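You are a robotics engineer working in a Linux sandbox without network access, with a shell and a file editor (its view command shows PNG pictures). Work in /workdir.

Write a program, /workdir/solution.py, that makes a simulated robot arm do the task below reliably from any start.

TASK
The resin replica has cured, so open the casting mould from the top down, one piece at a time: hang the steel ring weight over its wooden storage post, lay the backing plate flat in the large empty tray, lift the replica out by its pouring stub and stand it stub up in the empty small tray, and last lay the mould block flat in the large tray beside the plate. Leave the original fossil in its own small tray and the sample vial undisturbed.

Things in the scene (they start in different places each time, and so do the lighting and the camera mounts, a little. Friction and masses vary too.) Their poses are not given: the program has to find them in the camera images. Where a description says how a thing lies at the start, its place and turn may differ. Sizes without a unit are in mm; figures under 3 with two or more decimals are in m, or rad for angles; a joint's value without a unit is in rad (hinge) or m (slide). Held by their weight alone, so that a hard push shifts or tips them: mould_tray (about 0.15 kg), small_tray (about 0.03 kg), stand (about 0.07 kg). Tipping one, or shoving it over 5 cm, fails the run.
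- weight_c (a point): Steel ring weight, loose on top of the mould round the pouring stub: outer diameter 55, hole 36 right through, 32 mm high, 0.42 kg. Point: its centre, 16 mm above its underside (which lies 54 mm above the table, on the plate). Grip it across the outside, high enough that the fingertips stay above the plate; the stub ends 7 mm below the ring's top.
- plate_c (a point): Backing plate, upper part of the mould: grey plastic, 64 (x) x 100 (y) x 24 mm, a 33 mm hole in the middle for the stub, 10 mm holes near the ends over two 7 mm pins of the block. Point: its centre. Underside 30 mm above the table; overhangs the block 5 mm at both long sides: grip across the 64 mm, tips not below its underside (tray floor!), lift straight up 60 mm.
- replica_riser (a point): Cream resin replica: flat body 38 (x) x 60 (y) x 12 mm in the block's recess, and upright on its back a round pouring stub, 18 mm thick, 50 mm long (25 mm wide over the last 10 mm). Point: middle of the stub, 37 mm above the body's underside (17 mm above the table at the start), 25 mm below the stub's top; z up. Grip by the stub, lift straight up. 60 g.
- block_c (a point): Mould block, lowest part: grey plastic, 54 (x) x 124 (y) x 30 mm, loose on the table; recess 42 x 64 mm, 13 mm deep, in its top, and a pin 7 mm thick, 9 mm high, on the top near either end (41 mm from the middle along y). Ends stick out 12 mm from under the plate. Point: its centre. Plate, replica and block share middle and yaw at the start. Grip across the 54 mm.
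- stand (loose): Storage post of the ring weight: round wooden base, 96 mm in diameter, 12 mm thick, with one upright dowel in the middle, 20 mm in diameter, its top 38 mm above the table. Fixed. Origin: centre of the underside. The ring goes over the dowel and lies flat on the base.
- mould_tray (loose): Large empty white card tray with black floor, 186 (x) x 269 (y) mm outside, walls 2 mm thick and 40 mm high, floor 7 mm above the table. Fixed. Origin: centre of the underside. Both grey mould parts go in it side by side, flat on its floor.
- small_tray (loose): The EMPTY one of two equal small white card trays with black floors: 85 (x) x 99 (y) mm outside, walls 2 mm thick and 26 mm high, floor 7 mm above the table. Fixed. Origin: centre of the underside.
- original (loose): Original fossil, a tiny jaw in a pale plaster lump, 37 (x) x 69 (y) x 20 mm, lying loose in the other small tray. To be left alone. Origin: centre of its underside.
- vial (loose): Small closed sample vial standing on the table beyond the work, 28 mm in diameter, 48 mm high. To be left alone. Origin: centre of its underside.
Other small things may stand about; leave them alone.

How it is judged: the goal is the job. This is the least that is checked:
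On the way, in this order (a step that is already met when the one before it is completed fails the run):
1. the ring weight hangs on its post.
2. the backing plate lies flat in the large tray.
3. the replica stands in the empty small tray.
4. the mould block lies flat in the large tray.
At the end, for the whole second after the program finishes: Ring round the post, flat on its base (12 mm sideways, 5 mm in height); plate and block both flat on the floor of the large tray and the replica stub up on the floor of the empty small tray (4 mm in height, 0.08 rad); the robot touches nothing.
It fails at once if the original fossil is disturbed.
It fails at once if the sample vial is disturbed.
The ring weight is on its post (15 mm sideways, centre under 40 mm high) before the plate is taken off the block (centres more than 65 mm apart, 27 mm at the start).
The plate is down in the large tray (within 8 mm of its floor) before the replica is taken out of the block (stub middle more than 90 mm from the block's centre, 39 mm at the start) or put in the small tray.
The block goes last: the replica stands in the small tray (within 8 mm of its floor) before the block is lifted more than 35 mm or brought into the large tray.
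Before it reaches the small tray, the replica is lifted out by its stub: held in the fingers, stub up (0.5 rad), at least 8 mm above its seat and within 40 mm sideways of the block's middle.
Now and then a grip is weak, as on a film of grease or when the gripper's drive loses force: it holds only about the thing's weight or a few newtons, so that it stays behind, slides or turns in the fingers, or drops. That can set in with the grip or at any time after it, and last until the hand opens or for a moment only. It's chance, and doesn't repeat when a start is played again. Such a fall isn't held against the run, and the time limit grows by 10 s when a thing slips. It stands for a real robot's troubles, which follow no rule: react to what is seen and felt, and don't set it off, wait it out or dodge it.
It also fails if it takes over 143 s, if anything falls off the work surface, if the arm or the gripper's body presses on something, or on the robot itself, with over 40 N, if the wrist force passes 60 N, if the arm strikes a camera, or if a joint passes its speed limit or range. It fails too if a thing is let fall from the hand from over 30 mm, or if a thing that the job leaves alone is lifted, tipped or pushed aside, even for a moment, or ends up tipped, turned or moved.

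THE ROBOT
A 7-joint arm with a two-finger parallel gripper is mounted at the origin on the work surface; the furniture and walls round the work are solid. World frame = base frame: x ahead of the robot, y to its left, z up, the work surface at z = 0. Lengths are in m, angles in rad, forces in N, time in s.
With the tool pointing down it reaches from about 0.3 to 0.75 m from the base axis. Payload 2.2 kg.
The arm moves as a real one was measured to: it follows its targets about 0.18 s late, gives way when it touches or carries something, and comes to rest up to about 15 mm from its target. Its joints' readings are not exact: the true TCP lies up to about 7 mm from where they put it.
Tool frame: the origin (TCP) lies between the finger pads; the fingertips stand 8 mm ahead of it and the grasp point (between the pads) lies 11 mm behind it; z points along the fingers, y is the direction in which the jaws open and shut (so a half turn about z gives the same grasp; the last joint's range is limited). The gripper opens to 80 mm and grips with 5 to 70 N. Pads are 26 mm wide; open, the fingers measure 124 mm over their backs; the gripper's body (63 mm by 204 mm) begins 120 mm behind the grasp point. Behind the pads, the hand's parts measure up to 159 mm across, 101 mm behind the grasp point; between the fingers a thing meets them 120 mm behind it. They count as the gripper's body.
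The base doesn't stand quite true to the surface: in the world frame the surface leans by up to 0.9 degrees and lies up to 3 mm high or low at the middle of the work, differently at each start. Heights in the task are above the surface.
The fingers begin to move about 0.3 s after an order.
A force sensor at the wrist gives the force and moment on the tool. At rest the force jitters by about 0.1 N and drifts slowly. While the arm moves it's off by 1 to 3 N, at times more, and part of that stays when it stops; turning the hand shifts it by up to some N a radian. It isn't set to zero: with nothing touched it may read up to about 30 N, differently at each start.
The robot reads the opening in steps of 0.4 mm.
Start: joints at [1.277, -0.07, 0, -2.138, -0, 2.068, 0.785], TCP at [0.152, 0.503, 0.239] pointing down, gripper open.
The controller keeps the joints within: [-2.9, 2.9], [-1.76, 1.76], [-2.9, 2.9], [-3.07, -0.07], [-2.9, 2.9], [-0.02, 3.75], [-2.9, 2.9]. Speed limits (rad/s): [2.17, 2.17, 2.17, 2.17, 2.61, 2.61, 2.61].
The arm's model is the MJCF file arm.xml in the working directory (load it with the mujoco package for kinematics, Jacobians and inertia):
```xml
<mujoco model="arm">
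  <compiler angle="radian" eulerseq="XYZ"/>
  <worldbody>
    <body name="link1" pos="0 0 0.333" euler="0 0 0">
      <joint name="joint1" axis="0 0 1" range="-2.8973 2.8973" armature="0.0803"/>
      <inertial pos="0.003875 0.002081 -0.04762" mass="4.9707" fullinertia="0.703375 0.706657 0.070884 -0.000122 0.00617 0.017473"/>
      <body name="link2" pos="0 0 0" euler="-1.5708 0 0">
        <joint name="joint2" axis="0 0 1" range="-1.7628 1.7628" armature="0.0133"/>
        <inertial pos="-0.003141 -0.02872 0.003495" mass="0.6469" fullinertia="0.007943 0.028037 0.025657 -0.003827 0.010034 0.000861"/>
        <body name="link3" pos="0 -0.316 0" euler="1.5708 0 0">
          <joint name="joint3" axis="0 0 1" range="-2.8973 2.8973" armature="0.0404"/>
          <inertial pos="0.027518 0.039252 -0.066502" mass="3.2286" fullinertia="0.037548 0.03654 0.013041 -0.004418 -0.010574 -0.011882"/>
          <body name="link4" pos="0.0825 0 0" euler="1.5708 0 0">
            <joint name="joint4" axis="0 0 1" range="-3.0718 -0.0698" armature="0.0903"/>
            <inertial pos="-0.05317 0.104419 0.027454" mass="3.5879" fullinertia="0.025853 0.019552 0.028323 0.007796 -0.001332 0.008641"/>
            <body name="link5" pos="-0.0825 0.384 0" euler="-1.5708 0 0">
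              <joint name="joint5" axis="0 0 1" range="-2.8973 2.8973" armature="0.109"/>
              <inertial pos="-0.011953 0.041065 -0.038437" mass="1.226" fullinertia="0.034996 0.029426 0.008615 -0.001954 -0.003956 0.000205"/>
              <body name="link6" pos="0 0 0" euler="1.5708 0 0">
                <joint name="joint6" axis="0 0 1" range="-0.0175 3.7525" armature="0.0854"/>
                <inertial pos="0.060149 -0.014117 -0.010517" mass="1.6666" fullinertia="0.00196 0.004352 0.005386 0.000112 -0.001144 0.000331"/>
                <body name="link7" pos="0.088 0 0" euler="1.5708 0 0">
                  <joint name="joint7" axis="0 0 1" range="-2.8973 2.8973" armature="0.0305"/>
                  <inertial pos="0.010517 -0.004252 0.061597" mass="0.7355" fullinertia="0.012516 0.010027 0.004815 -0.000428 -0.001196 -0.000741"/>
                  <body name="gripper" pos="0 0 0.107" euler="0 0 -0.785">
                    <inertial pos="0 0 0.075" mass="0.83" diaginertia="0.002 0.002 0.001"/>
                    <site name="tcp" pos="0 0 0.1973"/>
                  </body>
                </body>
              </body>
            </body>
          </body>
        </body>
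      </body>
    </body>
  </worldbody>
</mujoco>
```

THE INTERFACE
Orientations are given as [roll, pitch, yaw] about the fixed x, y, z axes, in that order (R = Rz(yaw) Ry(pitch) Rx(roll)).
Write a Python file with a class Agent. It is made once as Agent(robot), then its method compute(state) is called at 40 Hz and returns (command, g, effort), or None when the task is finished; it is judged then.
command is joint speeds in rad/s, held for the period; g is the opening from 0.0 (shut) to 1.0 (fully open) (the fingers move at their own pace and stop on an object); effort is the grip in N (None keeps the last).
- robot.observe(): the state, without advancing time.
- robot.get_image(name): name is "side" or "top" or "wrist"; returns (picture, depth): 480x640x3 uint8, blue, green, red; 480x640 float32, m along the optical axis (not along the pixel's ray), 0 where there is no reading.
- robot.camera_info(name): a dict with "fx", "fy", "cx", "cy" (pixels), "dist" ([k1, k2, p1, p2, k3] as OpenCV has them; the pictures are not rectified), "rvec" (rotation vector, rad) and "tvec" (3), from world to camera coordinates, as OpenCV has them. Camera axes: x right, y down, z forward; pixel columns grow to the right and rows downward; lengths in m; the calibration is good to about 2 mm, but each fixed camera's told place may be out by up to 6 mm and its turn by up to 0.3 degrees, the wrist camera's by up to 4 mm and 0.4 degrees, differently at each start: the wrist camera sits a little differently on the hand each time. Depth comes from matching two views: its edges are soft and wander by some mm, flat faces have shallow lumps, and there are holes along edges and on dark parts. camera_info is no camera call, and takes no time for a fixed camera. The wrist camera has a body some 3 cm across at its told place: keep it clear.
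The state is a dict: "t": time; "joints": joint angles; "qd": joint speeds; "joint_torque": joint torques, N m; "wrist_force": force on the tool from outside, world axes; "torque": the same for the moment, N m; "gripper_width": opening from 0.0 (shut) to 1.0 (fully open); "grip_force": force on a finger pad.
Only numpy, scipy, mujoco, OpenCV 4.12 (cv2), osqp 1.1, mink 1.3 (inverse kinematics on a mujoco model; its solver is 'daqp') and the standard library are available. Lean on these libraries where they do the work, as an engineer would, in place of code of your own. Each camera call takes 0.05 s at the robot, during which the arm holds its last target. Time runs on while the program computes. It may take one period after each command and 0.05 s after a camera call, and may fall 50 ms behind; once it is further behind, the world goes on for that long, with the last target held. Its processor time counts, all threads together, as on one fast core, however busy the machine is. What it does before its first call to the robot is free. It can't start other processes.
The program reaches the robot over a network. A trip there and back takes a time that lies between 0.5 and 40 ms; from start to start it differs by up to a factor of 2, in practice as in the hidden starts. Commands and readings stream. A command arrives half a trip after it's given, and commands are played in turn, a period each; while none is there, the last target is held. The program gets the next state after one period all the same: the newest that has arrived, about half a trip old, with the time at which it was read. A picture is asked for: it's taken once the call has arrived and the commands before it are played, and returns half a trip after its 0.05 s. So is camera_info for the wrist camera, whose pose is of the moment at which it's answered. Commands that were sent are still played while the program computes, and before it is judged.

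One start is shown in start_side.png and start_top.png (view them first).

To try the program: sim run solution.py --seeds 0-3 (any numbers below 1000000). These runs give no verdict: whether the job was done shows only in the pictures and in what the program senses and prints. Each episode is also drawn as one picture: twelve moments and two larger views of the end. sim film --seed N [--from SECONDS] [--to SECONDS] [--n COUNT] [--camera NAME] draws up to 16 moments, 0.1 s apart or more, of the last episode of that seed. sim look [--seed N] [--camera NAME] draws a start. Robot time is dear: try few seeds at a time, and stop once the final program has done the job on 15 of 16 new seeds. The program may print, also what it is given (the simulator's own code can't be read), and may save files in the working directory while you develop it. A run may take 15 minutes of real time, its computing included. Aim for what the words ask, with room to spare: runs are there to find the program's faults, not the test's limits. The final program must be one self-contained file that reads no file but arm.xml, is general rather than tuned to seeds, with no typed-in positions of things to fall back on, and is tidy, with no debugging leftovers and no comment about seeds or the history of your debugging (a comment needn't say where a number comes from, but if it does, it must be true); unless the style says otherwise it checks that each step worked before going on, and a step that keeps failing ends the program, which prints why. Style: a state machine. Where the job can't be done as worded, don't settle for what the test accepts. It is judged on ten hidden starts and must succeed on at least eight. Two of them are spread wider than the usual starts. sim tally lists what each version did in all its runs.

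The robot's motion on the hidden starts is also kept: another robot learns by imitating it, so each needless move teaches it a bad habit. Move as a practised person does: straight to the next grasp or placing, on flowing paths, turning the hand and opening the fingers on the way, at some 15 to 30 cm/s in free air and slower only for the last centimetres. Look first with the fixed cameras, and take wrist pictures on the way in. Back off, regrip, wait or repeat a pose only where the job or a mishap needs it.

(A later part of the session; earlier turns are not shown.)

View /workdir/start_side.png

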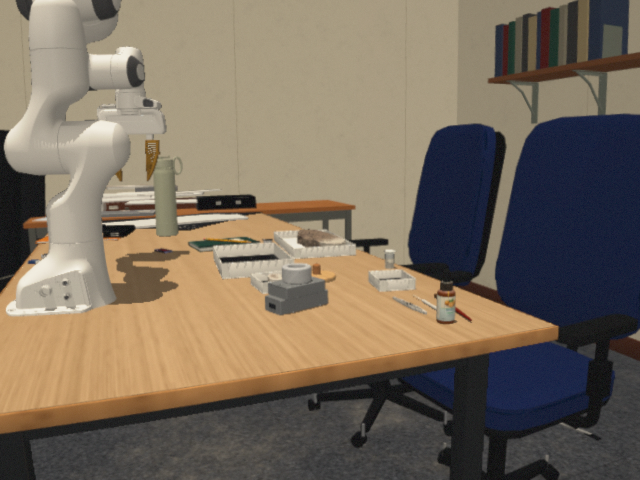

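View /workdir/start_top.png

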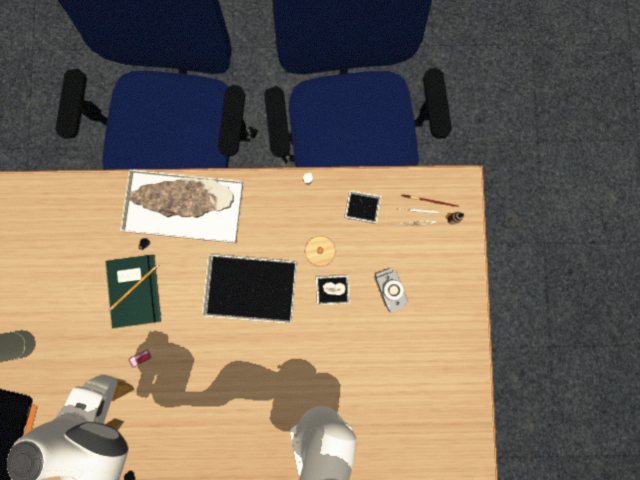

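```bash
cd /workdir; sleep 45; sed -n '621,$p' solution.py
```

```text
[0.42 0.43 0.42 0.42] [0.64 0.71 0.58 0.72]
[[3.  2.7 2.5 3.2 2.7 2.5 2.5 2.4 3.  2.7 2.6 2.3 2.6 2.7 2.4 2.3 2.3 3.
  2.5 3.  2.4 2.2 2.3 2.9 2.4 2.7 3.  2.6 2.5 3.1]
 [6.1 7.5 6.3 8.  5.9 6.2 6.1 5.9 5.9 6.5 5.9 7.8 6.2 6.8 5.8 7.3 6.1 6.2
  6.8 6.2 5.6 7.2 6.4 6.3 6.  6.3 7.8 5.9 6.  6.2]] 1.0
"""Open a casting mould from the top down: ring weight, backing plate, replica, block.

The top camera finds everything roughly. One wrist picture on the way in to each grasp or
placing corrects the move, and another confirms each placing. Agent is the state machine.

Poses are 4x4 matrices in the frame of the joint readings. A piece's frame lies at the centre
of its underside, with x along its length and y in the direction in which it is gripped.
"""
from collections import deque, namedtuple
from dataclasses import dataclass
from enum import Enum, auto
from functools import cached_property
from itertools import product
from typing import Callable

import cv2
import mink
import mujoco
import numpy as np
from scipy.optimize import least_squares
from scipy.spatial import cKDTree
from scipy.spatial.transform import Rotation

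DT = 0.025
UP = np.array([0.0, 0.0, 1.0])

MAX_OPENING = 0.080
TIP = 0.008             # fingertips ahead of the TCP
PAD = 0.013             # half the pads' width
FINGER = 0.022          # a finger's thickness

CRUISE = 0.27           # m/s in free air
CREEP = 0.025           # m/s just before a piece touches down
TURN_RATE = 1.2         # rad/s
CLEARANCE = 0.030       # kept over things that are passed
LEVEL = 0.10            # a measured tilt below this counts as level
MAX_LEAN = 1.0          # of the hand from the vertical
MAX_TRIES = 6           # per piece


# ---------------------------------------------------------------------------------- geometry

def pose(xyz=(0, 0, 0), yaw=0.0, tilt=(0, 0)):
    """The pose turned by yaw about z and then tilted by a horizontal rotation vector."""
    out = np.eye(4)
    out[:3, :3] = (Rotation.from_rotvec([*tilt, 0]) * Rotation.from_rotvec(yaw * UP)).as_matrix()
    out[:3, 3] = xyz
    return out


def tilt_of(axis):
    """The horizontal rotation vector that takes z to the given axis."""
    side = np.array([-axis[1], axis[0]])
    size = np.linalg.norm(side)
    return side * np.arctan2(size, axis[2]) / max(size, 1e-9)


def coordinates(frame):
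    """The inverse of pose(): x, y, z, yaw and the two tilts."""
    tilt = tilt_of(frame[:3, 2])
    flat = pose(tilt=-tilt) @ frame
    return np.r_[frame[:3, 3], np.arctan2(flat[1, 0], flat[0, 0]), tilt]


def lean(frame):
    return np.arccos(np.clip(frame[2, 2], -1, 1))


def levelled(frame):
    """The frame, without its tilt if that is within the error of measurement."""
    return pose(frame[:3, 3], coordinates(frame)[3]) if lean(frame) < LEVEL else frame


def to_local(frame, points):
    frame = frame.astype(points.dtype)
    return (points - frame[:3, 3]) @ frame[:3, :3]


def to_world(frame, points):
    frame = frame.astype(points.dtype)
    return points @ frame[:3, :3].T + frame[:3, 3]


def thin(points, count):
    return points[::max(1, len(points) // count)]


def corner(a, b):
    """Signed distance to the meet of two regions whose borders cross at right angles."""
    return np.hypot(np.maximum(a, 0), np.maximum(b, 0)) + np.minimum(np.maximum(a, b), 0)


def disc(radius):
    return lambda p: np.hypot(p[..., 0], p[..., 1]) - radius


def rectangle(length, width):
    return lambda p: corner(np.abs(p[..., 0]) - length / 2, np.abs(p[..., 1]) - width / 2)


def holed(outline, hole):
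    return lambda p: np.maximum(outline(p), -hole(p))


# The hand frame is the tool frame turned half round x: like a piece's frame, it has z up.
TOOL_TO_HAND = np.diag([1.0, -1.0, -1.0, 1.0])


# ------------------------------------------------------------------------------------ things

@dataclass(eq=False)
class Piece:
    name: str
    layers: list            # (outline, bottom, top), from the bottom up
    length: float
    width: float            # where it is gripped
    grip_height: float      # of the TCP above its underside
    effort: float
    round_grip: bool
    pose: np.ndarray = None

    @property
    def height(self):
        return self.layers[-1][2]

    @property
    def reversible(self):
        return len(self.layers) == 1

    def turned_over(self, frame):
        return frame @ pose((0, 0, self.height), tilt=(np.pi, 0))

    @property
    def opening(self):
        return min(self.width + 0.026, MAX_OPENING)

    def distance(self, p):
        """Signed distance from points in the piece's frame to its surface."""
        return np.min([corner(outline(p), np.abs(p[..., 2] - (low + high) / 2) - (high - low) / 2)
                       for outline, low, high in self.layers], axis=0)

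    @cached_property
    def body(self):
        """Points that fill the piece, in its own frame."""
        grid = np.mgrid[-0.06:0.061:0.005, -0.03:0.031:0.005, 0:self.height:7j].reshape(3, -1).T
        return grid[self.distance(grid) < 0.0005]


@dataclass(eq=False)
class Place:
    name: str
    floor: Callable         # outline of the face that pieces are put on
    level: float            # that face's height above the table
    rise: float             # height of the walls or the dowel above that face
    walled: bool
    pose: np.ndarray = None

    @cached_property
    def body(self):
        """Points on its upper surface, in its own frame."""
        grid = np.mgrid[-0.14:0.14:0.004, -0.1:0.1:0.004, 0:1].reshape(3, -1).T
        inside = self.floor(grid)
        raised = inside > -0.0011 if self.walled else disc(0.011)(grid) < 0
        return (grid + np.outer(raised, self.rise * UP))[inside < 0.003]


def make_pieces():
    ring = Piece("ring weight", [(holed(disc(0.0275), disc(0.018)), 0, 0.032)],
                 0.055, 0.055, 0.014, 50, True)
    plate = Piece("backing plate", [(holed(rectangle(0.100, 0.064), disc(0.0165)), 0, 0.024)],
                  0.100, 0.064, 0.013, 40, False)
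    replica = Piece("replica", [(rectangle(0.060, 0.038), 0, 0.012), (disc(0.009), 0.012, 0.052),
                                (disc(0.0125), 0.052, 0.062)], 0.060, 0.018, 0.034, 30, True)
    block = Piece("mould block", [(rectangle(0.124, 0.054), 0, 0.017),
                                  (holed(rectangle(0.124, 0.054), rectangle(0.064, 0.042)), 0.017, 0.030)],
                  0.124, 0.054, 0.015, 40, False)
    return ring, plate, replica, block


SEATS = (0.054, 0.030, 0.017, 0.0)      # the pieces' undersides in the closed mould
LARGE_FLOOR = (0.265, 0.182)
SMALL_FLOOR = (0.095, 0.081)
SLOT = 0.052                            # plate and block lie this far from the large tray's middle


# -------------------------------------------------------------------------------- perception

class Lens:
    """The rays of a camera's pixels (every step-th of them), scaled to unit depth."""

    def __init__(self, info, step):
        matrix = np.array([[info["fx"], 0, info["cx"]], [0, info["fy"], info["cy"]], [0, 0, 1]])
        u, v = np.meshgrid(np.arange(0.0, 640, step), np.arange(0.0, 480, step))
        flat = cv2.undistortPoints(np.dstack([u, v]).reshape(-1, 1, 2), matrix, np.asarray(info["dist"]))
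        self.rays = np.dstack([flat.reshape(*u.shape, 2), np.ones(u.shape)]).astype(np.float32)
        self.step, self.matrix, self.distortion = step, matrix, np.asarray(info["dist"])


def camera_pose(info):
    out = np.eye(4)
    out[:3, :3] = Rotation.from_rotvec(np.ravel(info["rvec"])).as_matrix()
    out[:3, 3] = np.ravel(info["tvec"])
    return np.linalg.inv(out)


class View:
    """One picture as a grid of points."""

    def __init__(self, lens, camera, picture, depth):
        self.depth = depth = depth[::lens.step, ::lens.step]
        self.lens, self.camera = lens, camera
        self.picture = picture[::lens.step, ::lens.step]
        self.valid = depth > 0
        self.points = to_world(camera, lens.rays * depth[..., None])
        self.fingers = np.zeros_like(self.valid)

    def mask_fingers(self, hand, opening):
        p = to_local(hand, self.points)
        self.fingers = (self.valid & (np.abs(p[..., 0]) < PAD + 0.003) & (p[..., 2] > -TIP - 0.003)
                        & (np.abs(p[..., 1]) > opening / 2 - 0.002)
                        & (np.abs(p[..., 1]) < opening / 2 + 0.012 + 0.6 * p[..., 2]))
        self.valid &= ~self.fingers

    def hits(self, frame):
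        """Where the pixels' rays meet the frame's xy plane."""
        eye = (np.linalg.inv(frame) @ self.camera).astype(np.float32)
        rays = self.lens.rays @ eye[:3, :3].T
        return eye[:2, 3] - rays[..., :2] * (eye[2, 3] / np.minimum(rays[..., 2:], -1e-3))

    def seen_through(self, points):
        """The share of the points that lie in space which the picture shows to be empty."""
        p = to_local(self.camera, points)
        pixels = cv2.projectPoints(p, np.zeros(3), np.zeros(3), self.lens.matrix, self.lens.distortion)[0][:, 0]
        u, v = np.clip(np.rint(pixels / self.lens.step), 0, np.array(self.depth.shape[::-1]) - 1).astype(int).T
        return np.mean(cv2.erode(self.depth, np.ones((3, 3)))[v, u] > p[:, 2] + 0.005)


def grow(mask, pixels):
    return cv2.dilate(mask.astype(np.uint8), np.ones((2 * pixels + 1,) * 2, np.uint8)) > 0


def shrink(mask, pixels):
    return ~grow(~mask, pixels)


def blobs(mask, least):
    count, labels, stats, _ = cv2.connectedComponentsWithStats(mask.astype(np.uint8), connectivity=4)
    return [labels == k for k in range(1, count) if stats[k, cv2.CC_STAT_AREA] >= least]


def bounding_box(points):
    """Centre, length, width and yaw of the least rectangle round points seen from above."""
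    centre, (a, b), angle = cv2.minAreaRect(np.float32(points[:, :2] * 1000))
    return np.array(centre) / 1000, max(a, b) / 1000, min(a, b) / 1000, np.radians(angle + 90 * (a < b))


def finger_offset(view):
    """The shift that corrects the wrist camera's told place, from the open fingers' known shape.

    The view is in the hand frame. The fingers' inner faces give y, their front faces x, and
    their sloping backs, seen against the table, z.
    """
    p, eye = view.points, view.camera[:3, 3]
    finger = view.valid & (p[..., 2] > -0.03)
    core = shrink(finger, 2) & (p[..., 2] > 0.005) & (p[..., 2] < 0.05)
    shifts = []
    for side in (-1, 1):
        own = side * p[..., 1] > 0
        q = p[core & own]
        inner = np.median(side * q[(np.abs(q[:, 0]) < 0.006) & (side * q[:, 1] < 0.047), 1])
        front = np.percentile(q[side * q[:, 1] > inner + 0.002, 0], 90)
        rays = p[finger & own] - eye
        q = eye + rays * ((front - eye[0]) / rays[:, :1])
        across = side * q[:, 1] - inner
        back = [np.percentile(q[np.abs(across - d) < 0.0005, 2], 0.5) for d in np.arange(0.004, 0.0161, 0.002)]
        shifts.append([PAD - front, side * (MAX_OPENING / 2 - inner), 0.0104 - np.mean(back)])
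    return np.clip(np.mean(shifts, axis=0), -0.006, 0.006)


def dominant_plane(points, tolerance, max_tilt):
    """(a, b, c) of the plane z = a x + b y + c that holds most of the points."""
    points = thin(points, 600).astype(float)
    design = np.c_[points[:, :2], np.ones(len(points))]
    triples = np.random.default_rng(0).integers(len(points), size=(150, 3))
    planes = (np.linalg.pinv(design[triples]) @ points[triples, 2:])[..., 0]
    support = (np.abs(planes @ design.T - points[:, 2]) < tolerance).sum(axis=1)
    plane = planes[np.argmax(support * (np.hypot(planes[:, 0], planes[:, 1]) < np.tan(max_tilt)))]
    for _ in range(3):
        near = np.abs(design @ plane - points[:, 2]) < 1.5 * tolerance
        plane = np.linalg.lstsq(design[near], points[near, 2], rcond=None)[0]
    return plane


def settle_on_face(view, outline, frame, band, max_tilt):
    """The frame moved into the flat face that is seen within its outline, or None."""
    p = to_local(frame, view.points)
    p = p[view.valid & (np.abs(p[..., 2]) < band)]
    inside = outline(p)
    p = p[inside < (0 if np.sum(inside < 0) > 100 else 0.025)]
    if len(p) < 40:
        return None
    a, b, c = dominant_plane(p, 0.0012, max_tilt)
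    return frame @ pose((0, 0, c), tilt=tilt_of([-a, -b, 1]))


def align(points, outline, reach):
    """The shift and turn that lay an outline on points, and how many of them it then meets."""
    points = thin(points[np.abs(outline(points)) < reach + 0.008], 200).astype(float)
    if len(points) < 15:
        return np.eye(4), 0
    steps = np.linspace(-reach, reach, 17)
    shifts = np.dstack(np.meshgrid(steps, steps)).reshape(-1, 2)
    cost = np.minimum(np.abs(outline(points - shifts[:, None])), 0.005).mean(axis=1)
    start = shifts[np.argmin(cost + 0.02 * np.linalg.norm(shifts, axis=1))]

    def misses(x):
        c, s = np.cos(x[2]), np.sin(x[2])
        return outline((points - x[:2]) @ np.array([[c, -s], [s, c]]))

    fit = least_squares(lambda x: np.r_[misses(x), 0.1 * x[:2], 0.005 * x[2]], np.r_[start, 0.0],
                        loss="cauchy", f_scale=0.0015, x_scale=(1, 1, 20), xtol=1e-3, max_nfev=15)
    return pose((*fit.x[:2], 0), fit.x[2]), np.sum(np.abs(misses(fit.x)) < 0.0025)


def fit_face(view, outline, frame, reach=0.02, band=0.014, max_tilt=0.3):
    """The pose of a raised flat face near the given one, or None if it is not seen there."""
    frame = settle_on_face(view, outline, frame, band, max_tilt)
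    if frame is None:
        return None
    height = to_local(frame, view.points)[..., 2]
    hidden = grow(view.fingers | (view.valid & (height > 0.004)), 2)
    on = view.valid & ~hidden & (np.abs(height) < 0.003)
    past = view.valid & ~hidden & (height < -0.003)
    near_on, near_past = (cv2.GaussianBlur(m.astype(np.float32), (0, 0), 1.3) for m in (on, past))
    edge = ~hidden & (np.minimum(near_on, near_past) > np.maximum(0.06, 0.4 * np.maximum(near_on, near_past)))
    hits = view.hits(frame)
    shift, met = align(hits[edge], outline, reach)
    inside = outline((hits - shift[:2, 3]) @ shift[:2, :2]) < -0.0015
    if met < 25 or np.sum(inside & on) < max(40, 8 * np.sum(inside & past)):
        return None
    return frame @ shift


def fit_piece(view, piece, guess, layer=-1, **limits):
    """A piece's pose from the top face of one of its layers, or None."""
    outline, _, height = piece.layers[layer]
    top = pose((0, 0, height))
    eye = to_local(guess @ top, view.camera[:3, 3])
    if eye[2] < 0.65 * np.linalg.norm(eye):     # the face is seen too much from the side
        return None
    found = fit_face(view, outline, guess @ top, **limits)
    return None if found is None else found @ np.linalg.inv(top)


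def fit_place(view, place, knocked):
    """A place's pose from the edge of its base or the rim of its walls, or None."""
    reach = 0.045 if knocked else 0.02
    if not place.walled:
        return fit_face(view, place.floor, place.pose, reach, max_tilt=0.06)
    frame = settle_on_face(view, place.floor, place.pose, 0.014, 0.06)
    if frame is None:
        return None
    p = to_local(frame, view.points)
    rim = p[view.valid & (p[..., 2] > place.rise - 0.007) & (p[..., 2] < place.rise + 0.003)]
    rim = thin(rim[np.abs(place.floor(rim)) < reach + 0.01], 200)
    best, most = None, 25
    for turn in (0, np.pi / 2, 0.3, -0.3, 0.6, -0.6)[:6 if knocked else 2]:     # the sides may have been mixed up
        shift, met = align(to_local(pose(yaw=turn), rim)[:, :2], lambda q: place.floor(q) - 0.001, reach)
        if met > most:
            best, most = frame @ pose(yaw=turn) @ shift, 1.25 * met
    return best


def fit_solid(view, points, piece, guesses):
    """The pose, however tilted, that lays the piece's surface on the points, or None."""
    if len(points) < 100:
        return None
    points = thin(points, 250).astype(float)
    middle = pose((0, 0, piece.height / 2))
    best, best_score = None, 0.6
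    for guess in guesses:
        local = to_local(guess @ middle, points)

        def misses(x):
            return piece.distance((local - x[:3]) @ cv2.Rodrigues(x[3:])[0] + middle[:3, 3])

        x = np.zeros(6)
        for scale in (0.006, 0.0015):
            x = least_squares(misses, x, loss="cauchy", f_scale=scale, x_scale=(1, 1, 1, 30, 30, 30),
                              xtol=1e-3, ftol=1e-2, max_nfev=15).x
        change = pose(x[:3])
        change[:3, :3] = cv2.Rodrigues(x[3:])[0]
        found = guess @ middle @ change @ np.linalg.inv(middle)
        score = np.mean(np.exp(-(misses(x) / 0.003) ** 2)) - 3 * view.seen_through(to_world(found, piece.body))
        if score > best_score:
            best, best_score = found, score
    return piece.turned_over(best) if best is not None and piece.reversible and best[2, 2] < 0 else best


def resting_guesses(points, piece):
    """Poses in which a piece may lie among the points: face up, or on a side."""
    centre, _, _, yaw = bounding_box(points)
    a, b, c = dominant_plane(points, 0.0015, 1.0)
    top = np.percentile(points[:, 2], 98)
    guesses = [pose((*centre, top - piece.height), yaw + turn) for turn in (0, np.pi / 2)]
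    guesses.append(pose((*centre, centre @ [a, b] + c), yaw, tilt_of([-a, -b, 1])) @ pose((0, 0, -piece.height)))
    for turn, tilt in product(np.arange(4) * np.pi / 2, ((1.7, 0), (0, 1.7), (0.7, 0), (0, 0.7))):
        guesses.append(pose((*centre, top - 0.025), yaw + turn) @ pose(tilt=tilt) @ pose((0, 0, -piece.height / 2)))
    return guesses


class Scene:
    """Where everything is, first as the top camera sees it."""

    def __init__(self, view):
        self.pieces = self.ring, self.plate, self.replica, self.block = make_pieces()
        self.post = Place("storage post", disc(0.048), 0.012, 0.026, False)
        self.large_tray = Place("large tray", rectangle(*LARGE_FLOOR), 0.007, 0.033, True)
        self.small_tray = Place("empty small tray", rectangle(*SMALL_FLOOR), 0.007, 0.019, True)
        self.places = self.post, self.large_tray, self.small_tray

        p = view.points
        area = (p[..., 0] > 0.15) & (np.hypot(p[..., 0], p[..., 1]) < 0.9)
        near = view.valid & area & (np.abs(p[..., 2]) < 0.025)
        a, b, c = dominant_plane(p[near], 0.004, 0.05)
        self.table = pose((0, 0, c), tilt=tilt_of([-a, -b, 1]))
        local = to_local(self.table, p)
        seen = view.valid & area & (local[..., 2] > -0.015) & (local[..., 2] < 0.16)
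        brightness = view.picture.max(axis=2) / np.median(view.picture[near].max(axis=1))

        heights = cv2.medianBlur(local[..., 2] * view.valid, 3)
        shade = np.where(grow(seen, 3) & (heights < 0.017), brightness, np.inf)
        floors = view.hits(self.table @ pose((0, 0, self.large_tray.level)))
        mould = self.find_mould(local, seen)
        spots = (self.find_post(local[seen], brightness[seen]),
                 self.find_tray(floors, shade, LARGE_FLOOR, 0.0),
                 self.find_tray(floors, shade, SMALL_FLOOR, 0.0))
        self.missing = [name for name, spot in zip(["mould"] + [place.name for place in self.places],
                                                   (mould, *spots)) if spot is None]
        if self.missing:
            return
        for piece, seat in zip(self.pieces, SEATS):
            piece.pose = levelled(self.table @ mould @ pose((0, 0, seat)))
        for place, spot in zip(self.places, spots):
            place.pose = levelled(self.table @ spot @ pose((0, 0, place.level)))

        others = p[shrink(seen | ~view.valid, 1) & seen & (heights > 0.012)]
        others = others[rectangle(0.150, 0.090)(to_local(self.block.pose, others)) > 0]
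        for place in self.places:
            others = others[place.floor(to_local(place.pose, others)) > 0.010]
        fossil_tray = self.find_tray(floors, shade, SMALL_FLOOR, 0.4)
        if fossil_tray is not None:
            frame = self.table @ fossil_tray @ pose((0, 0, self.small_tray.level))
            others = np.vstack([others, to_world(frame, self.small_tray.body)])
        self.others = others.astype(float)

    @staticmethod
    def find_mould(local, seen):
        """The tall blob whose heights best match the closed mould's."""
        best, best_cost = None, 0.010
        for blob in blobs(seen & (local[..., 2] > 0.042), 250):
            long_axis = np.linalg.eigh(np.cov(local[blob][:, :2].T))[1][:, 1]
            frame = pose((*bounding_box(local[blob])[0], 0), np.arctan2(long_axis[1], long_axis[0]))
            p = to_local(frame, local[seen])
            p = p[rectangle(0.094, 0.058)(p) < 0]
            cost = np.mean(np.abs(p[:, 2] - np.where(disc(0.0275)(p) < 0, 0.084, 0.054)))
            if cost < best_cost:
                best, best_cost = frame, cost
        return best

    @staticmethod
    def find_post(points, brightness):
        """The best match of the post's shape in a height map that has the black floors sunk."""
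        cell, half = 0.004, 14
        origin = points[:, :2].min(axis=0)
        index = tuple(np.rint((points[:, :2] - origin) / cell).astype(int).T)
        total, count = np.zeros((2, index[0].max() + 1, index[1].max() + 1), np.float32)
        np.add.at(total, index, np.where(brightness < 0.3, -0.01, points[:, 2]))
        np.add.at(count, index, 1)
        heights = cv2.GaussianBlur(total, (0, 0), 0.7) / (cv2.GaussianBlur(count, (0, 0), 0.7) + 1e-3)
        radius = cell * np.hypot(*np.mgrid[-half:half + 1, -half:half + 1])
        shape = np.interp(radius, [0.006, 0.014, 0.045, 0.051], [0.036, 0.012, 0.012, 0]).astype(np.float32)
        mask = (radius <= cell * half).astype(np.float32)
        cost = cv2.matchTemplate(heights, shape, cv2.TM_SQDIFF, mask=mask) / mask.sum()
        best = np.array(np.unravel_index(np.argmin(cost), cost.shape))
        return pose((*(origin + (best + half) * cell), 0)) if cost.min() < 0.005 ** 2 else None

    @staticmethod
    def find_tray(floors, shade, size, covered):
        """The low, dark blob that best fills a rectangle of the floor's size, but for a covered share."""
        best, best_cost = None, 0.3
        for limit in (0.25, 0.4, 0.5, 0.6, 0.7):
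            dark = shade < limit
            for blob in blobs(dark if covered else grow(shrink(dark, 1), 1), 250):
                centre, length, width, yaw = bounding_box(floors[blob])
                frame = pose((*centre, 0), yaw)
                cost = abs(length / size[0] - 1) + abs(width / size[1] - 1)
                if cost < best_cost:
                    inside = rectangle(length, width)((floors - centre) @ frame[:2, :2]) < -0.004
                    cost += abs(np.mean(~blob[inside]) - covered)
                if cost < best_cost:
                    best, best_cost = frame, cost
        return best

    def shift(self, offset):
        """Move everything by the offset between the top camera's and the arm's measure."""
        for frame in [self.table] + [thing.pose for thing in self.pieces + self.places]:
            frame[:3, 3] += offset
        self.others += offset

    def obstacles(self, but=None):
        """Points on everything that stands on the table, but for one piece."""
        things = [thing for thing in self.pieces + self.places if thing is not but]
        return np.vstack([self.others] + [to_world(thing.pose, thing.body) for thing in things])

    def top_near(self, xy, radius, but=None):
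        """The height of the highest thing within a radius of a point or a line of points."""
        points = self.obstacles(but)
        near = cKDTree(np.atleast_2d(xy)).query(points[:, :2], distance_upper_bound=radius)[0] < radius
        return np.max(points[near, 2], initial=0.01)

    def strays(self, view, piece):
        """The heaps of points in a view that nothing but this piece accounts for, largest first."""
        cell, size = 0.004, 500

        def cells(points):
            return tuple(np.moveaxis(np.clip(points[..., :2] / cell + size / 2, 0, size - 1).astype(int), -1, 0))

        known = np.zeros((size, size), np.float32)
        obstacles = to_local(self.table, self.obstacles(but=piece))
        np.maximum.at(known, cells(obstacles), obstacles[:, 2])
        known = cv2.dilate(known, cv2.getStructuringElement(cv2.MORPH_ELLIPSE, (5, 5)))
        p = to_local(self.table, view.points)
        radius = np.hypot(p[..., 0], p[..., 1])
        new = (view.valid & (p[..., 2] > known[cells(p)] + 0.008) & (p[..., 2] < 0.13)
               & (p[..., 0] > 0.1) & (radius > 0.2) & (radius < 0.85))
        heaps = sorted(blobs(grow(shrink(shrink(grow(new, 1), 1), 1), 2), 100), key=np.sum, reverse=True)
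        return [view.points[heap & new] for heap in heaps]


# ------------------------------------------------------------------------------------ motion

class Stroke(namedtuple("Stroke", "start duration ramp change bow")):
    """A smooth change of the hand's coordinates, which may bow sideways on its way."""

    @property
    def end(self):
        return self.start + self.duration

    def progress(self, t):
        def covered(u):
            ramping = np.clip(u, 0, self.ramp)
            return (ramping - self.ramp / np.pi * np.sin(np.pi * ramping / self.ramp)) / 2 \
                + np.maximum(u - self.ramp, 0)

        span = self.duration - self.ramp
        return (covered(t - self.start) - covered(t - self.start - span)) / span

    def at(self, t):
        s = self.progress(t)
        return self.change * s + self.bow * 4 * s * (1 - s)

    def time_of(self, share):
        times = np.linspace(self.start, self.end, 50)
        return np.interp(share, self.progress(times), times)


class Path:
    """The hand's planned coordinates, as a sum of strokes that overlap in time."""

    def __init__(self, start):
        self.base, self.strokes, self.t = start, [], 0.0

    def at(self, t):
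        return self.base + sum(stroke.at(t) for stroke in self.strokes)

    @property
    def goal(self):
        return self.base + sum(stroke.change for stroke in self.strokes)

    @property
    def end(self):
        return max([self.t] + [stroke.end for stroke in self.strokes])

    @staticmethod
    def stroke(change, start=0.0, speed=CRUISE, push=0.5, bow=np.zeros(6), least=0.3):
        """The stroke for a change, at a cruising speed and a mean acceleration."""
        length = np.hypot(np.linalg.norm(change[:3]), 2.3 * np.linalg.norm(bow))
        length = max(length, np.linalg.norm(change[3:] * [1, 2, 2]) * speed / TURN_RATE)
        ramp = max(min(speed / push, np.sqrt(length / push)), least / 2)
        return Stroke(start, max(length / speed + ramp, 2 * ramp, least), ramp, change, bow)

    def add(self, stroke, start=-np.inf):
        self.strokes.append(stroke._replace(start=max(start, self.t)))
        return self.strokes[-1]

    def halt(self, duration):
        """Give up the plan and brake to rest."""
        here = self.at(self.t)
        change = (here - self.at(self.t - DT)) / DT * duration
        self.base = here - change / 2
        self.strokes = [Stroke(self.t - duration, 2 * duration, duration, change, np.zeros(6))]

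    def advance(self, step):
        self.t += step
        self.base = self.base + sum(stroke.change for stroke in self.strokes if stroke.end < self.t - DT)
        self.strokes = [stroke for stroke in self.strokes if stroke.end >= self.t - DT]
        x = self.at(self.t)
        return pose(x[:3], x[3], x[4:])


def rise(height):
    return np.array([0, 0, height, 0, 0, 0.0])


class Arm:
    """Inverse kinematics, and a servo that takes out the arm's lag, friction and sag."""

    DELAY = 6       # periods by which the arm is meant to follow the plan
    SPEED_LIMITS = 0.75 * np.array([2.17, 2.17, 2.17, 2.17, 2.61, 2.61, 2.61])
```

```text
    FRICTION = 0.004 * np.array([1, 1, 1, 1, 1, 1.5, 2])
    EASY_RANGE = np.array([(-2.7, 2.7), (-1.5, 1.5), (-2, 2), (-2.9, -0.75), (-2.5, 2.5), (0.5, 3.0), (-2.7, 2.7)])

    def __init__(self):
        self.model = mujoco.MjModel.from_xml_path("arm.xml")
        self.data = mujoco.MjData(self.model)
        self.plan, self.trial = mink.Configuration(self.model), mink.Configuration(self.model)
        self.tool_task = mink.FrameTask("tcp", "site", position_cost=1.0, orientation_cost=0.3, lm_damping=1.0)
        self.elbow_task = mink.PostureTask(self.model, cost=[0, 0, 0.03, 0, 0, 0, 0], gain=0.02)
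        self.tasks = [self.tool_task, self.elbow_task, mink.DampingTask(self.model, cost=0.025)]
        self.limits = [mink.ConfigurationLimit(self.model, min_distance_from_limits=0.08)]
        self.offset, self.friction, self.acceleration = np.zeros((3, 7))
        self.pace = 1.0             # share of the plan's speed that the joints can keep up with
        self.touching = False       # the servo does not wind up against something touched

    def start(self, state):
        joints, self.time = state["joints"], state["t"]
        self.plan.update(joints)
        self.elbow_task.set_target(joints)
        self.target = np.array(joints)
        self.history = deque([(self.target.copy(), np.zeros(7))] * (self.DELAY + 1), self.DELAY + 1)

    def hand(self, joints):
        self.data.qpos[:] = joints
        mujoco.mj_kinematics(self.model, self.data)
        tool = pose(self.data.site("tcp").xpos)
        tool[:3, :3] = self.data.site("tcp").xmat.reshape(3, 3)
        return tool @ TOOL_TO_HAND

    def solve(self, configuration, hand):
        self.tool_task.set_target(mink.SE3.from_matrix(hand @ TOOL_TO_HAND))
        return mink.solve_ik(configuration, self.tasks, DT, "daqp", limits=self.limits)

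    def strain(self, start, goal):
        """Rehearse a move between hand coordinates: the cost of its joint travel and of all it comes too near."""
        self.trial.update(self.plan.q)
        waypoints = [*np.linspace(start, goal + rise(0.07), 24), *np.linspace(goal + rise(0.07), goal, 5), goal]
        travel, excess = np.zeros(7), 0.0
        for x in waypoints:
            speed = self.solve(self.trial, pose(x[:3], x[3], x[4:]))
            self.trial.integrate_inplace(speed, DT)
            travel += np.abs(speed) * DT
            q, data = self.trial.q, self.trial.data
            wrist = min(np.hypot(*data.body(name).xpos[:2]) for name in ("link6", "link7", "gripper"))
            excess += max(0, *(self.EASY_RANGE[:, 0] - q), *(q - self.EASY_RANGE[:, 1]), 5 * (0.24 - wrist))
        miss = np.linalg.norm(self.trial.data.site("tcp").xpos - goal[:3])
        return 0.2 * travel.sum() + 20 * excess + 1000 * max(0, miss - 0.001)

    def follow(self, hand, state):
        """The joint speeds that take the hand to its next planned pose."""
        speed = self.solve(self.plan, hand)
        load = np.max(np.abs(speed) / self.SPEED_LIMITS)
        speed /= max(1, load)
        self.pace = np.clip(self.pace * (1 + 0.2 * (0.8 - load)), 0.2, 1)
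        self.plan.integrate_inplace(speed, DT)
        self.acceleration += 0.4 * (np.clip((speed - self.history[-1][1]) / DT, -3, 3) - self.acceleration)
        missed = min(int((state["t"] - self.time) / DT - 0.5), self.DELAY)      # the arm moved on meanwhile
        self.time = state["t"]
        self.history.extend([self.history[-1]] * missed + [(self.plan.q.copy(), speed)])

        due, due_speed = self.history[0]
        error = due - state["joints"]
        if not self.touching:
            self.offset = np.clip(self.offset + 4.0 * error * DT, -0.08, 0.08)
        self.friction += (np.sign(speed) * self.FRICTION - self.friction) * np.minimum(np.abs(speed) * DT / 0.004, 0.3)
        target = (self.plan.q + 0.06 * speed + 0.008 * self.acceleration + self.friction
                  + self.offset + 0.9 * error + 0.05 * (due_speed - state["qd"]))
        target = np.clip(target, self.model.jnt_range[:, 0] + 0.04, self.model.jnt_range[:, 1] - 0.04)
        command = np.clip((target - self.target) / DT, -self.SPEED_LIMITS, self.SPEED_LIMITS)
        self.target += command * DT
        return command


# ----------------------------------------------------------------------------- state machine

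class State(Enum):
    SURVEY = auto()
    REACH = auto()
    GRIP = auto()
    CARRY = auto()
    SET_DOWN = auto()
    RELEASE = auto()
    SLIPPED = auto()
    SEARCH = auto()
    WITHDRAW = auto()
    DONE = auto()
    FAILED = auto()


class Agent:
    """Each state is a generator that yields once a period and returns the next state."""

    def __init__(self, robot):
        cv2.setNumThreads(1)
        self.robot = robot
        self.arm = Arm()
        self.handlers = {State.SURVEY: self.survey, State.REACH: self.reach, State.GRIP: self.grip,
                         State.CARRY: self.carry, State.SET_DOWN: self.set_down, State.RELEASE: self.release,
                         State.SLIPPED: self.slipped, State.SEARCH: self.search, State.WITHDRAW: self.withdraw}
        self.opening, self.effort = MAX_OPENING, 40
        self.forces = deque(maxlen=16)
        self.step, self.tries = 0, 0
        self.troubled = False       # after a mishap, loose things may have been knocked
        self.enter(State.SURVEY)

    def enter(self, state):
        self.state = state
        self.activity = self.handlers[state]() if state in self.handlers else None

    def compute(self, state):
        self.sensed = state
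        self.forces.append(state["wrist_force"][2])
        while self.activity is not None:
            try:
                next(self.activity)
            except StopIteration as finished:
                self.enter(finished.value)
            else:
                command = self.arm.follow(self.path.advance(self.arm.pace * DT), state)
                return command, self.opening / MAX_OPENING, self.effort
        return None

    # ---- senses

    @property
    def piece(self):
        return self.scene.pieces[self.step]

    @property
    def place(self):
        return (self.scene.post, self.scene.large_tray, self.scene.small_tray, self.scene.large_tray)[self.step]

    @property
    def hand(self):
        return self.arm.hand(self.sensed["joints"])

    @property
    def gap(self):
        return self.sensed["gripper_width"] * MAX_OPENING

    def dropped(self):
        """Whether the fingers are closing on nothing, or have closed. A slackening grip is tightened."""
        if self.sensed["grip_force"] < 0.7 * self.effort:
            self.effort = 70
        closing = self.gap < self.held_gap - 0.004 and self.sensed["grip_force"] < 2
        return closing or self.gap < 0.4 * self.held_gap

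    def push(self):
        """By how much the upward force on the hand has just grown."""
        forces = np.array(self.forces)
        return forces[-2:].min() - np.median(forces[:8])

    def look(self):
        """A wrist view, and the hand's pose when it was taken: 0.05 s before it came back."""
        before = self.robot.observe()
        picture, depth = self.robot.get_image("wrist")
        after = self.robot.observe()
        share = np.clip(1 - 0.05 / max(after["t"] - before["t"], 0.05), 0, 1)
        hand = self.arm.hand(before["joints"] + share * (after["joints"] - before["joints"]))
        view = View(self.wrist_lens, hand @ self.mount, picture, depth)
        view.mask_fingers(hand, before["gripper_width"] * MAX_OPENING)
        return view, hand

    def look_from_above(self):
        return View(self.top_lens, self.top_camera, *self.robot.get_image("top"))

    def find_near(self, view, guess, **limits):
        """The present piece's pose if the view shows it near the guess, else None."""
        piece, scene = self.piece, self.scene
        seated = np.linalg.norm(guess[:3, 3] - scene.block.pose[:3, 3] - SEATS[2] * UP) < 0.015
        found = fit_piece(view, piece, guess, 0 if piece is scene.replica and not seated else -1, **limits)
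        if found is None and not seated:
            p = view.points[view.valid & ~grow(view.fingers, 2)]
            p = p[piece.distance(to_local(guess, p)) < 0.02]
            p = p[to_local(scene.table, p)[:, 2] > 0.008]
            p = p[cKDTree(scene.obstacles(but=piece)).query(p, distance_upper_bound=0.005)[0] > 0.005]
            pivot = pose((0, 0, piece.grip_height))
            found = fit_solid(view, p, piece, [guess @ pivot @ pose(tilt=(0, swing)) @ np.linalg.inv(pivot)
                                               for swing in (0, -0.7, 0.7)])
        return found

    def find_anywhere(self, view):
        """The present piece's pose if the view shows it at all, else None."""
        for points in self.scene.strays(view, self.piece)[:3]:
            found = fit_solid(view, points, self.piece, resting_guesses(points, self.piece))
            if found is not None:
                return found
        return None

    def hold(self, hand, frame):
        """Note how the piece sits in the hand."""
        self.held = np.linalg.inv(hand) @ frame
        if self.piece.reversible and self.held[2, 2] < 0:
            self.held = self.piece.turned_over(self.held)

    def room_beside_plate(self):
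        """The middle and the width of the large tray's longer free stretch."""
        plate, end = self.scene.plate, LARGE_FLOOR[0] / 2
        x = to_world(np.linalg.inv(self.scene.large_tray.pose) @ plate.pose, plate.body)[:, 0]
        low, high = (-end, x.min()) if x.mean() > 0 else (x.max(), end)
        return (low + high) / 2, high - low

    def gap_under(self, frame):
        """How far the present piece, at this pose, is above the floor of its place."""
        return to_world(np.linalg.inv(self.place.pose) @ frame, self.piece.body)[:, 2].min()

    def in_place(self):
        piece, place = self.piece, self.place
        frame = np.linalg.inv(place.pose) @ piece.pose
        if abs(frame[2, 3]) > 0.004 or lean(frame) > LEVEL:
            return False
        if not place.walled:
            return np.linalg.norm(frame[:2, 3]) < 0.011
        return place.floor(frame[:2, 3]) < 0 and (piece is not self.scene.plate or self.room_beside_plate()[1] > 0.12)

    # ---- planning

    def wait(self, until, unless=lambda: False):
        """Follow the path up to a time; False if the given condition cuts that short."""
        while self.path.t < until:
            if unless():
                return False
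            yield
        return True

    def best_hand(self, options, opening, adjusting):
        """Of (hand pose, cost) options, the coordinates of one with room for the hand and little turning.

        When adjusting a move that is nearly done, the hand keeps close to the way it is turned.
        """
        start = self.path.goal
        obstacles = self.scene.obstacles(but=self.piece)
        obstacles = obstacles[np.linalg.norm(obstacles[:, :2] - options[0][0][:2, 3], axis=1) < 0.35]
        tips = np.array([(x, y, -TIP) for x in (-PAD, PAD) for y in (-opening / 2, opening / 2)])
        ranked = []
        for hand, cost in options:
            x = coordinates(hand)
            neutral = np.arctan2(x[1], x[0]) + 0.785        # the yaw at which the last joint is at zero
            middle = start[3] if adjusting else neutral
            x[3] = middle + (x[3] - middle + np.pi) % (2 * np.pi) - np.pi
            turn = np.linalg.norm(x[3:] - start[3:])
            cost += 100 * max(0, turn - 0.1) if adjusting else 0.5 * turn + 100 * (abs(x[3] - neutral) > 2.55)
            cost += 1000 * max(0, 0.002 - to_local(self.scene.table, to_world(hand, tips))[:, 2].min())
            ranked.append((cost, x, hand))
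        best, best_cost = None, np.inf
        for cost, x, hand in sorted(ranked, key=lambda option: option[0]):
            if cost >= best_cost:
                break
            p = to_local(hand, obstacles)
            a, b, c = p.T
            fingers = ((np.abs(a) < PAD + 0.004) & (c > -TIP - 0.002) & (np.abs(b) > opening / 2 - 0.003)
                       & (np.abs(b) < opening / 2 + 0.003 + np.maximum(FINGER, 0.45 * (c + TIP))))
            body = (np.abs(a) < np.where(c > 0.19, 0.075, 0.042)) & (np.abs(b) < 0.112) & (c > 0.10)
            camera = np.linalg.norm(p - self.mount[:3, 3], axis=1) < 0.05
            cost += np.sqrt(np.sum(fingers)) + 30 * np.any(body | camera) + 30 * ((hand @ self.mount)[2, 3] < 0.06)
            if cost < best_cost and lean(hand) > LEVEL and not adjusting:
                cost += self.arm.strain(start, x)
            if cost < best_cost:
                best, best_cost = x, cost
        return best

    def grasp_pose(self, adjusting=False):
        """Square on to the piece if there is room; else turned, shallower or, if it lies tilted, slanting."""
        piece = self.piece
        grasp = levelled(piece.pose @ pose((0, 0, piece.grip_height)))
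        turns, slants = np.array([0, np.pi]), [0]
        if lean(grasp) > 0.3:
            slants = np.arange(-15, 16) * 0.2
            if piece.round_grip:        # close the fingers on the level
                grasp = grasp @ pose(yaw=np.arctan2(grasp[2, 1], grasp[2, 0]))
        elif piece.round_grip and self.tries:
            turns = np.arange(12) * np.pi / 6
        options = []
        for turn, slant in product(turns, slants):
            hand = grasp @ pose(yaw=turn) @ pose(tilt=(0, slant))
            to_right = min(abs(slant), np.pi - abs(slant)) if piece.reversible else abs(slant)
            if lean(hand) < MAX_LEAN:
                cost = 3 * to_right ** 2 + 3 * lean(hand) ** 2 + 30 * max(0, to_right - MAX_LEAN - 0.3)
                options += [(hand @ pose((0, 0, back)), cost + 200 * back) for back in (0, 0.005, 0.01)]
        return self.best_hand(options, piece.opening, adjusting) if options else None

    def slot(self):
        """Where the present piece is to lie."""
        frame, yaw = self.place.pose, coordinates(self.place.pose)[3]
        if self.place is self.scene.post:
            return pose(frame[:3, 3], self.path.goal[3] + coordinates(self.held)[3])
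        if self.place is self.scene.small_tray:
            return pose(frame[:3, 3], yaw)
        if self.piece is self.scene.plate:
            x = -np.copysign(SLOT, to_local(frame, self.scene.block.pose[:3, 3])[0])
        else:
            x = self.room_beside_plate()[0]
        return pose((frame @ [x, 0, 0, 1])[:3], yaw + np.pi / 2)

    def placing_pose(self, adjusting=False):
        """The hand's coordinates when the piece, as it is held, touches down in its slot.

        A slight tilt in the fingers is ignored, and a great one made up for as far as the hand can lean:
        the piece then touches with an edge and sinks flat when let go.
        """
        slot, options = self.slot(), []
        tilt = lean(self.held)
        leans = [0] if tilt < LEVEL else min(tilt, MAX_LEAN) * np.array([1, 0.85, 0.7])
        count = 24 if self.piece is self.scene.ring else 4 if self.piece.round_grip and tilt > 0.3 else 2
        for turn, hand_lean in product(np.arange(count) * 2 * np.pi / count, leans):
            x = coordinates(slot @ pose(yaw=turn) @ np.linalg.inv(self.held))
            hand = pose(yaw=x[3], tilt=x[4:] * hand_lean / max(tilt, LEVEL))
            hand[:3, 3] = slot[:3, 3] - (hand @ self.held)[:3, 3]
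            hand[2, 3] -= self.gap_under(hand @ self.held)
            left, crosswise = tilt - hand_lean, count == 4 and abs(np.sin(turn)) > 0.5
            options.append((hand, 10 * left + 200 * max(0, left - 0.6) + 2 * crosswise))
        return self.best_hand(options, self.piece.width + 0.016, adjusting)

    def route(self, start, across, berth):
        """A line of points across, and its sideways bow: straight, unless that crosses things left alone."""
        s = np.linspace(0, 1, 40)[:, None]
        side = np.array([-across[1], across[0]])
        others = self.scene.others[to_local(self.scene.table, self.scene.others)[:, 2] > 0.018]
        tree = cKDTree(others[:, :2])

        def line(bend):
            return start[:2] + s * across[:2] + 4 * s * (1 - s) * bend * side

        def cost(bend):
            radius = np.linalg.norm(line(bend), axis=1)
            return (0.01 * abs(bend) + np.mean(np.maximum(0, berth - tree.query(line(bend))[0]))
                    + 3 * np.mean(np.maximum(0, np.abs(radius - 0.51) - 0.23)))

        bend = min(np.arange(-6, 7) * 0.04, key=cost)
        return line(bend), np.r_[bend * side, np.zeros(4)]

    def travel(self, hover, clear, hang, berth=0.0):
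        """Plan an arch up, across and down to a hovering pose; returns the time at which the crossing ends.

        The hand first rises straight to the height clear. Its lowest point, or that of what it holds,
        hangs by hang below the TCP.
        """
        start = self.path.goal
        across = (hover - start) * [1, 1, 0, 1, 1, 1]
        line, bow = self.route(start, across, berth)
        arch = min(0.025, 0.2 * np.linalg.norm(across[:2]))
        top = max(hover[2] + arch, clear + arch / 2, self.scene.top_near(line, 0.095, self.piece) + CLEARANCE + hang)
        crossing = Path.stroke(across, bow=bow, push=0.42)
        if start[2] > top:
            crossing = self.path.add(crossing)
            self.path.add(Path.stroke(rise(top - start[2]), least=crossing.duration))
        else:
            lift = self.path.add(Path.stroke(rise(top - start[2]), speed=0.2))
            crossing = self.path.add(crossing, lift.time_of((clear - start[2]) / (top - start[2] + 1e-9)) - 0.1)
        sink = Path.stroke(rise(hover[2] - top), speed=0.2, least=0.8)
        sink = self.path.add(sink, crossing.end - 0.5)
        return max(crossing.end, sink.end - 0.3)

    def approach(self, goal, axis, entry):
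        """Plan the last descent along an axis; the hand is lined up by the time it sinks to the height entry."""
        change = goal - self.path.goal
        down = np.r_[axis * change[2] / axis[2], 0, 0, 0]
        correction = self.path.add(Path.stroke(change - down, speed=0.15, push=0.25, least=0.5))
        descent = Path.stroke(down, speed=0.14, push=0.35)
        to_entry = descent.time_of((self.path.goal[2] - entry) / max(-change[2], 1e-6))
        return self.path.add(descent, correction.end - to_entry - 0.05)

    def stop_on_contact(self):
        self.arm.touching = True
        self.path.halt(0.15)
        self.path.add(Path.stroke(rise(self.hand[2, 3] - 0.001 - self.path.goal[2]), least=0.4))

    def retry(self, why, state):
        self.tries += 1
        self.troubled = True
        print(f"{self.piece.name}: {why}")
        return state if self.tries < MAX_TRIES else self.fail(f"{MAX_TRIES} tries with the {self.piece.name} failed")

    def fail(self, why):
        print(f"Giving up: {why}.")
        return State.FAILED

    def next_piece(self):
        if self.step == len(self.scene.pieces) - 1:
            return State.WITHDRAW
        self.step, self.tries = self.step + 1, 0
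        return State.REACH

    # ---- states

    def survey(self):
        """Find everything with the top camera and calibrate the wrist camera on the fingers."""
        self.arm.start(self.sensed)
        self.path = Path(coordinates(self.hand))
        self.home = self.path.goal
        info = self.robot.camera_info("wrist")
        self.mount = np.linalg.inv(self.hand) @ camera_pose(info)
        self.mount[:3, 3] += finger_offset(View(Lens(info, 1), self.mount, *self.robot.get_image("wrist")))
        self.wrist_lens = Lens(info, 2)
        info = self.robot.camera_info("top")
        self.top_lens, self.top_camera = Lens(info, 1), camera_pose(info)
        for _ in range(MAX_TRIES):
            self.scene = Scene(self.look_from_above())
            yield
            if not self.scene.missing:
                return State.REACH
        return self.fail("the top camera does not show the " + " or the ".join(self.scene.missing))

    def reach(self):
        """Bring the open fingers round the piece, correcting from a picture on the way in."""
        piece, scene = self.piece, self.scene
        hover = self.grasp_pose()
        if hover is None:
            return self.fail(f"the {piece.name} lies so that the fingers cannot get across it")
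        axis = pose(tilt=hover[4:])[:3, 2]
        entry = scene.top_near(hover[:2], 0.045) + TIP
        hover[:3] += axis * (entry + 0.032 - hover[2]) / axis[2]
        clear = scene.top_near(self.path.goal[:2], 0.09) + TIP + 0.008
        arrival = self.travel(hover, clear, TIP)
        self.arm.touching = False
        yield from self.wait(arrival, unless=lambda: self.path.at(self.path.t)[2] > clear)
        self.opening = piece.opening
        yield from self.wait(arrival - 0.2)
        yield from self.wait(arrival + 1.0, unless=lambda: self.gap > self.opening - 0.02)

        found = self.find_near(self.look()[0], piece.pose)
        if found is None:
            return self.retry("not seen where it was expected", State.SEARCH)
        if piece is scene.ring and self.tries == 0:
            offset = found[:3, 3] - piece.pose[:3, 3]
            scene.shift(offset)
            self.top_camera[:3, 3] += offset
            entry += offset[2]
        if piece is scene.plate and self.tries == 0:
            for below in (scene.replica, scene.block):
                below.pose = levelled(found @ np.linalg.inv(piece.pose) @ below.pose)
        piece.pose = found

        goal = self.grasp_pose(adjusting=True)
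        if goal is None or np.linalg.norm(goal[3:] - hover[3:]) > 0.4:
            return self.retry("lies otherwise than expected", State.REACH)
        descent = self.approach(goal, pose(tilt=goal[4:])[:3, 2], entry + 0.004)
        if not (yield from self.wait(descent.end - 0.15, unless=lambda: self.push() > 7)):
            self.stop_on_contact()
            return self.retry("the fingers ran into something", State.SEARCH)
        return State.GRIP

    def grip(self):
        """Close the fingers until they press firmly on something of the piece's width."""
        piece = self.piece
        self.opening, self.effort = 0.0, piece.effort
        yield from self.wait(self.path.t + 0.45)
        self.arm.touching = True
        weak = yield from self.wait(self.path.t + 0.7, unless=lambda: self.sensed["grip_force"] > 0.7 * self.effort)
        if abs(self.gap + 0.002 - piece.width) > 0.007:
            self.opening = piece.opening
            yield from self.wait(self.path.t + 1.0, unless=lambda: self.gap > self.opening - 0.01)
            return self.retry("the fingers did not close on it", State.SEARCH)
        if weak:
            self.opening = self.gap + 0.012
            yield from self.wait(self.path.t + 0.5)
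            return self.retry("the grip is weak", State.GRIP)
        self.hold(self.hand, piece.pose)
        self.held_gap = self.gap
        self.held[1, 3] -= (self.held @ [0, 0, piece.grip_height, 1])[1]        # the fingers centre it
        return State.CARRY

    def carry(self):
        """Lift the piece straight out and take it over its place."""
        piece = self.piece
        hang = self.hand[2, 3] - to_world(self.hand @ self.held, piece.body)[:, 2].min()
        clear = max(self.scene.top_near(self.path.goal[:2], 0.09, piece) + 0.012 + hang, self.path.goal[2] + 0.025)
        hover = self.placing_pose()
        hover[2] += self.place.rise + 0.03
        arrival = self.travel(hover, clear, hang, berth=piece.length / 2 + 0.025)
        self.arm.touching = False
        if not (yield from self.wait(arrival - 0.2, unless=self.dropped)):
            return State.SLIPPED
        return State.SET_DOWN

    def set_down(self):
        """See how the piece is held and where its place is, then lower it until it touches."""
        view, hand = self.look()
        found = self.find_near(view, hand @ self.held, reach=0.01, band=0.025, max_tilt=0.7)
        if found is not None:
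            self.hold(hand, found)
        found = fit_place(view, self.place, self.troubled)
        if found is None:
            if not (yield from self.wait(self.path.end + 0.2, unless=self.dropped)):
                return State.SLIPPED
            return self.retry(f"the {self.place.name} is not seen", State.SET_DOWN)
        self.place.pose = found

        goal = self.placing_pose(adjusting=True)
        descent = self.approach(goal + rise(0.007), UP, goal[2] + self.place.rise + 0.006)
        creep = self.path.add(Path.stroke(rise(-0.017), speed=CREEP, push=0.1), descent.end - 0.3)

        def touched():
            return self.push() > (3.0 if self.hand[2, 3] < goal[2] + 0.005 else 7.0)

        unfelt = yield from self.wait(creep.end + 0.3, unless=lambda: touched() or self.dropped())
        if self.dropped():
            return State.SLIPPED
        self.stop_on_contact()
        if unfelt or self.hand[2, 3] > goal[2] + 0.006:
            yield from self.wait(self.path.end)
            view, hand = self.look()
            found = self.find_near(view, hand @ self.held, reach=0.01, band=0.025, max_tilt=0.7)
            if found is not None:
                self.hold(hand, found)
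            self.piece.pose = hand @ self.held
            if self.gap_under(self.piece.pose) > 0.005:
                return self.retry("did not come down on the floor of its place", State.CARRY)
        return State.RELEASE

    def release(self):
        """Open the fingers and confirm that the piece lies as it should."""
        piece = self.piece
        self.opening = min(self.gap + 0.018, MAX_OPENING)
        yield from self.wait(self.path.t + 1.0, unless=lambda: self.gap > self.opening - 0.008)
        piece.pose = self.hand @ self.held
        found = self.find_near(self.look()[0], piece.pose, reach=0.01)
        if found is not None:
            piece.pose = found
            if self.in_place():
                return self.next_piece()
        return self.retry("is not seen lying in its place", State.SEARCH)

    def slipped(self):
        """Stop and open the empty hand; the piece lies where it was, or under where it fell."""
        below = (self.hand @ self.held)[:2, 3]
        stayed = np.linalg.norm(below - self.piece.pose[:2, 3]) < 0.015
        if not stayed:
            self.piece.pose = pose((*below, self.scene.table[2, 3]), self.path.at(self.path.t)[3])
        self.path.halt(0.4)
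        self.opening = self.piece.opening
        yield
        return self.retry("slipped out of the fingers", State.REACH if stayed else State.SEARCH)

    def search(self):
        """Look for the piece: from over where it was last, then from above, then with the arm out of the way."""
        piece = self.piece
        clear = self.scene.top_near(self.path.goal[:2], 0.09) + TIP + 0.02
        over = np.r_[piece.pose[:2, 3], max(0.17, clear), self.path.goal[3], 0, 0]
        self.arm.touching = False
        self.travel(over, clear, TIP)
        yield from self.wait(self.path.end, unless=lambda: self.path.at(self.path.t)[2] > clear)
        self.opening = MAX_OPENING
        yield from self.wait(self.path.end + 0.2)
        view = self.look()[0]
        for place in self.scene.places:
            if place.floor(to_local(place.pose, over[:3])) < 0.05:
                found = fit_place(view, place, True)
                place.pose = place.pose if found is None else found
        found = self.find_near(view, piece.pose)
        if found is None:
            found = self.find_anywhere(view)
        if found is not None:
            piece.pose = found
            return self.next_piece() if self.in_place() else State.REACH

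        for aside in (False, True):
            if aside:
                self.travel(self.home, clear, TIP)
                yield from self.wait(self.path.end)
            heaps = self.scene.strays(self.look_from_above(), piece)
            if heaps and np.linalg.norm(heaps[0][:, :2].mean(axis=0) - over[:2]) > 0.03:
                piece.pose = pose((*heaps[0][:, :2].mean(axis=0), self.scene.table[2, 3]))
                break
        return self.retry("not found yet", State.SEARCH)

    def withdraw(self):
        """Lift the hand clear of the last piece."""
        self.arm.touching = False
        self.path.add(Path.stroke(rise(max(0.1 - self.path.goal[2], 0)), speed=0.2))
        yield from self.wait(self.path.end + 0.15)
        print("The mould is open and all four pieces are in their places.")
        return State.DONE
```

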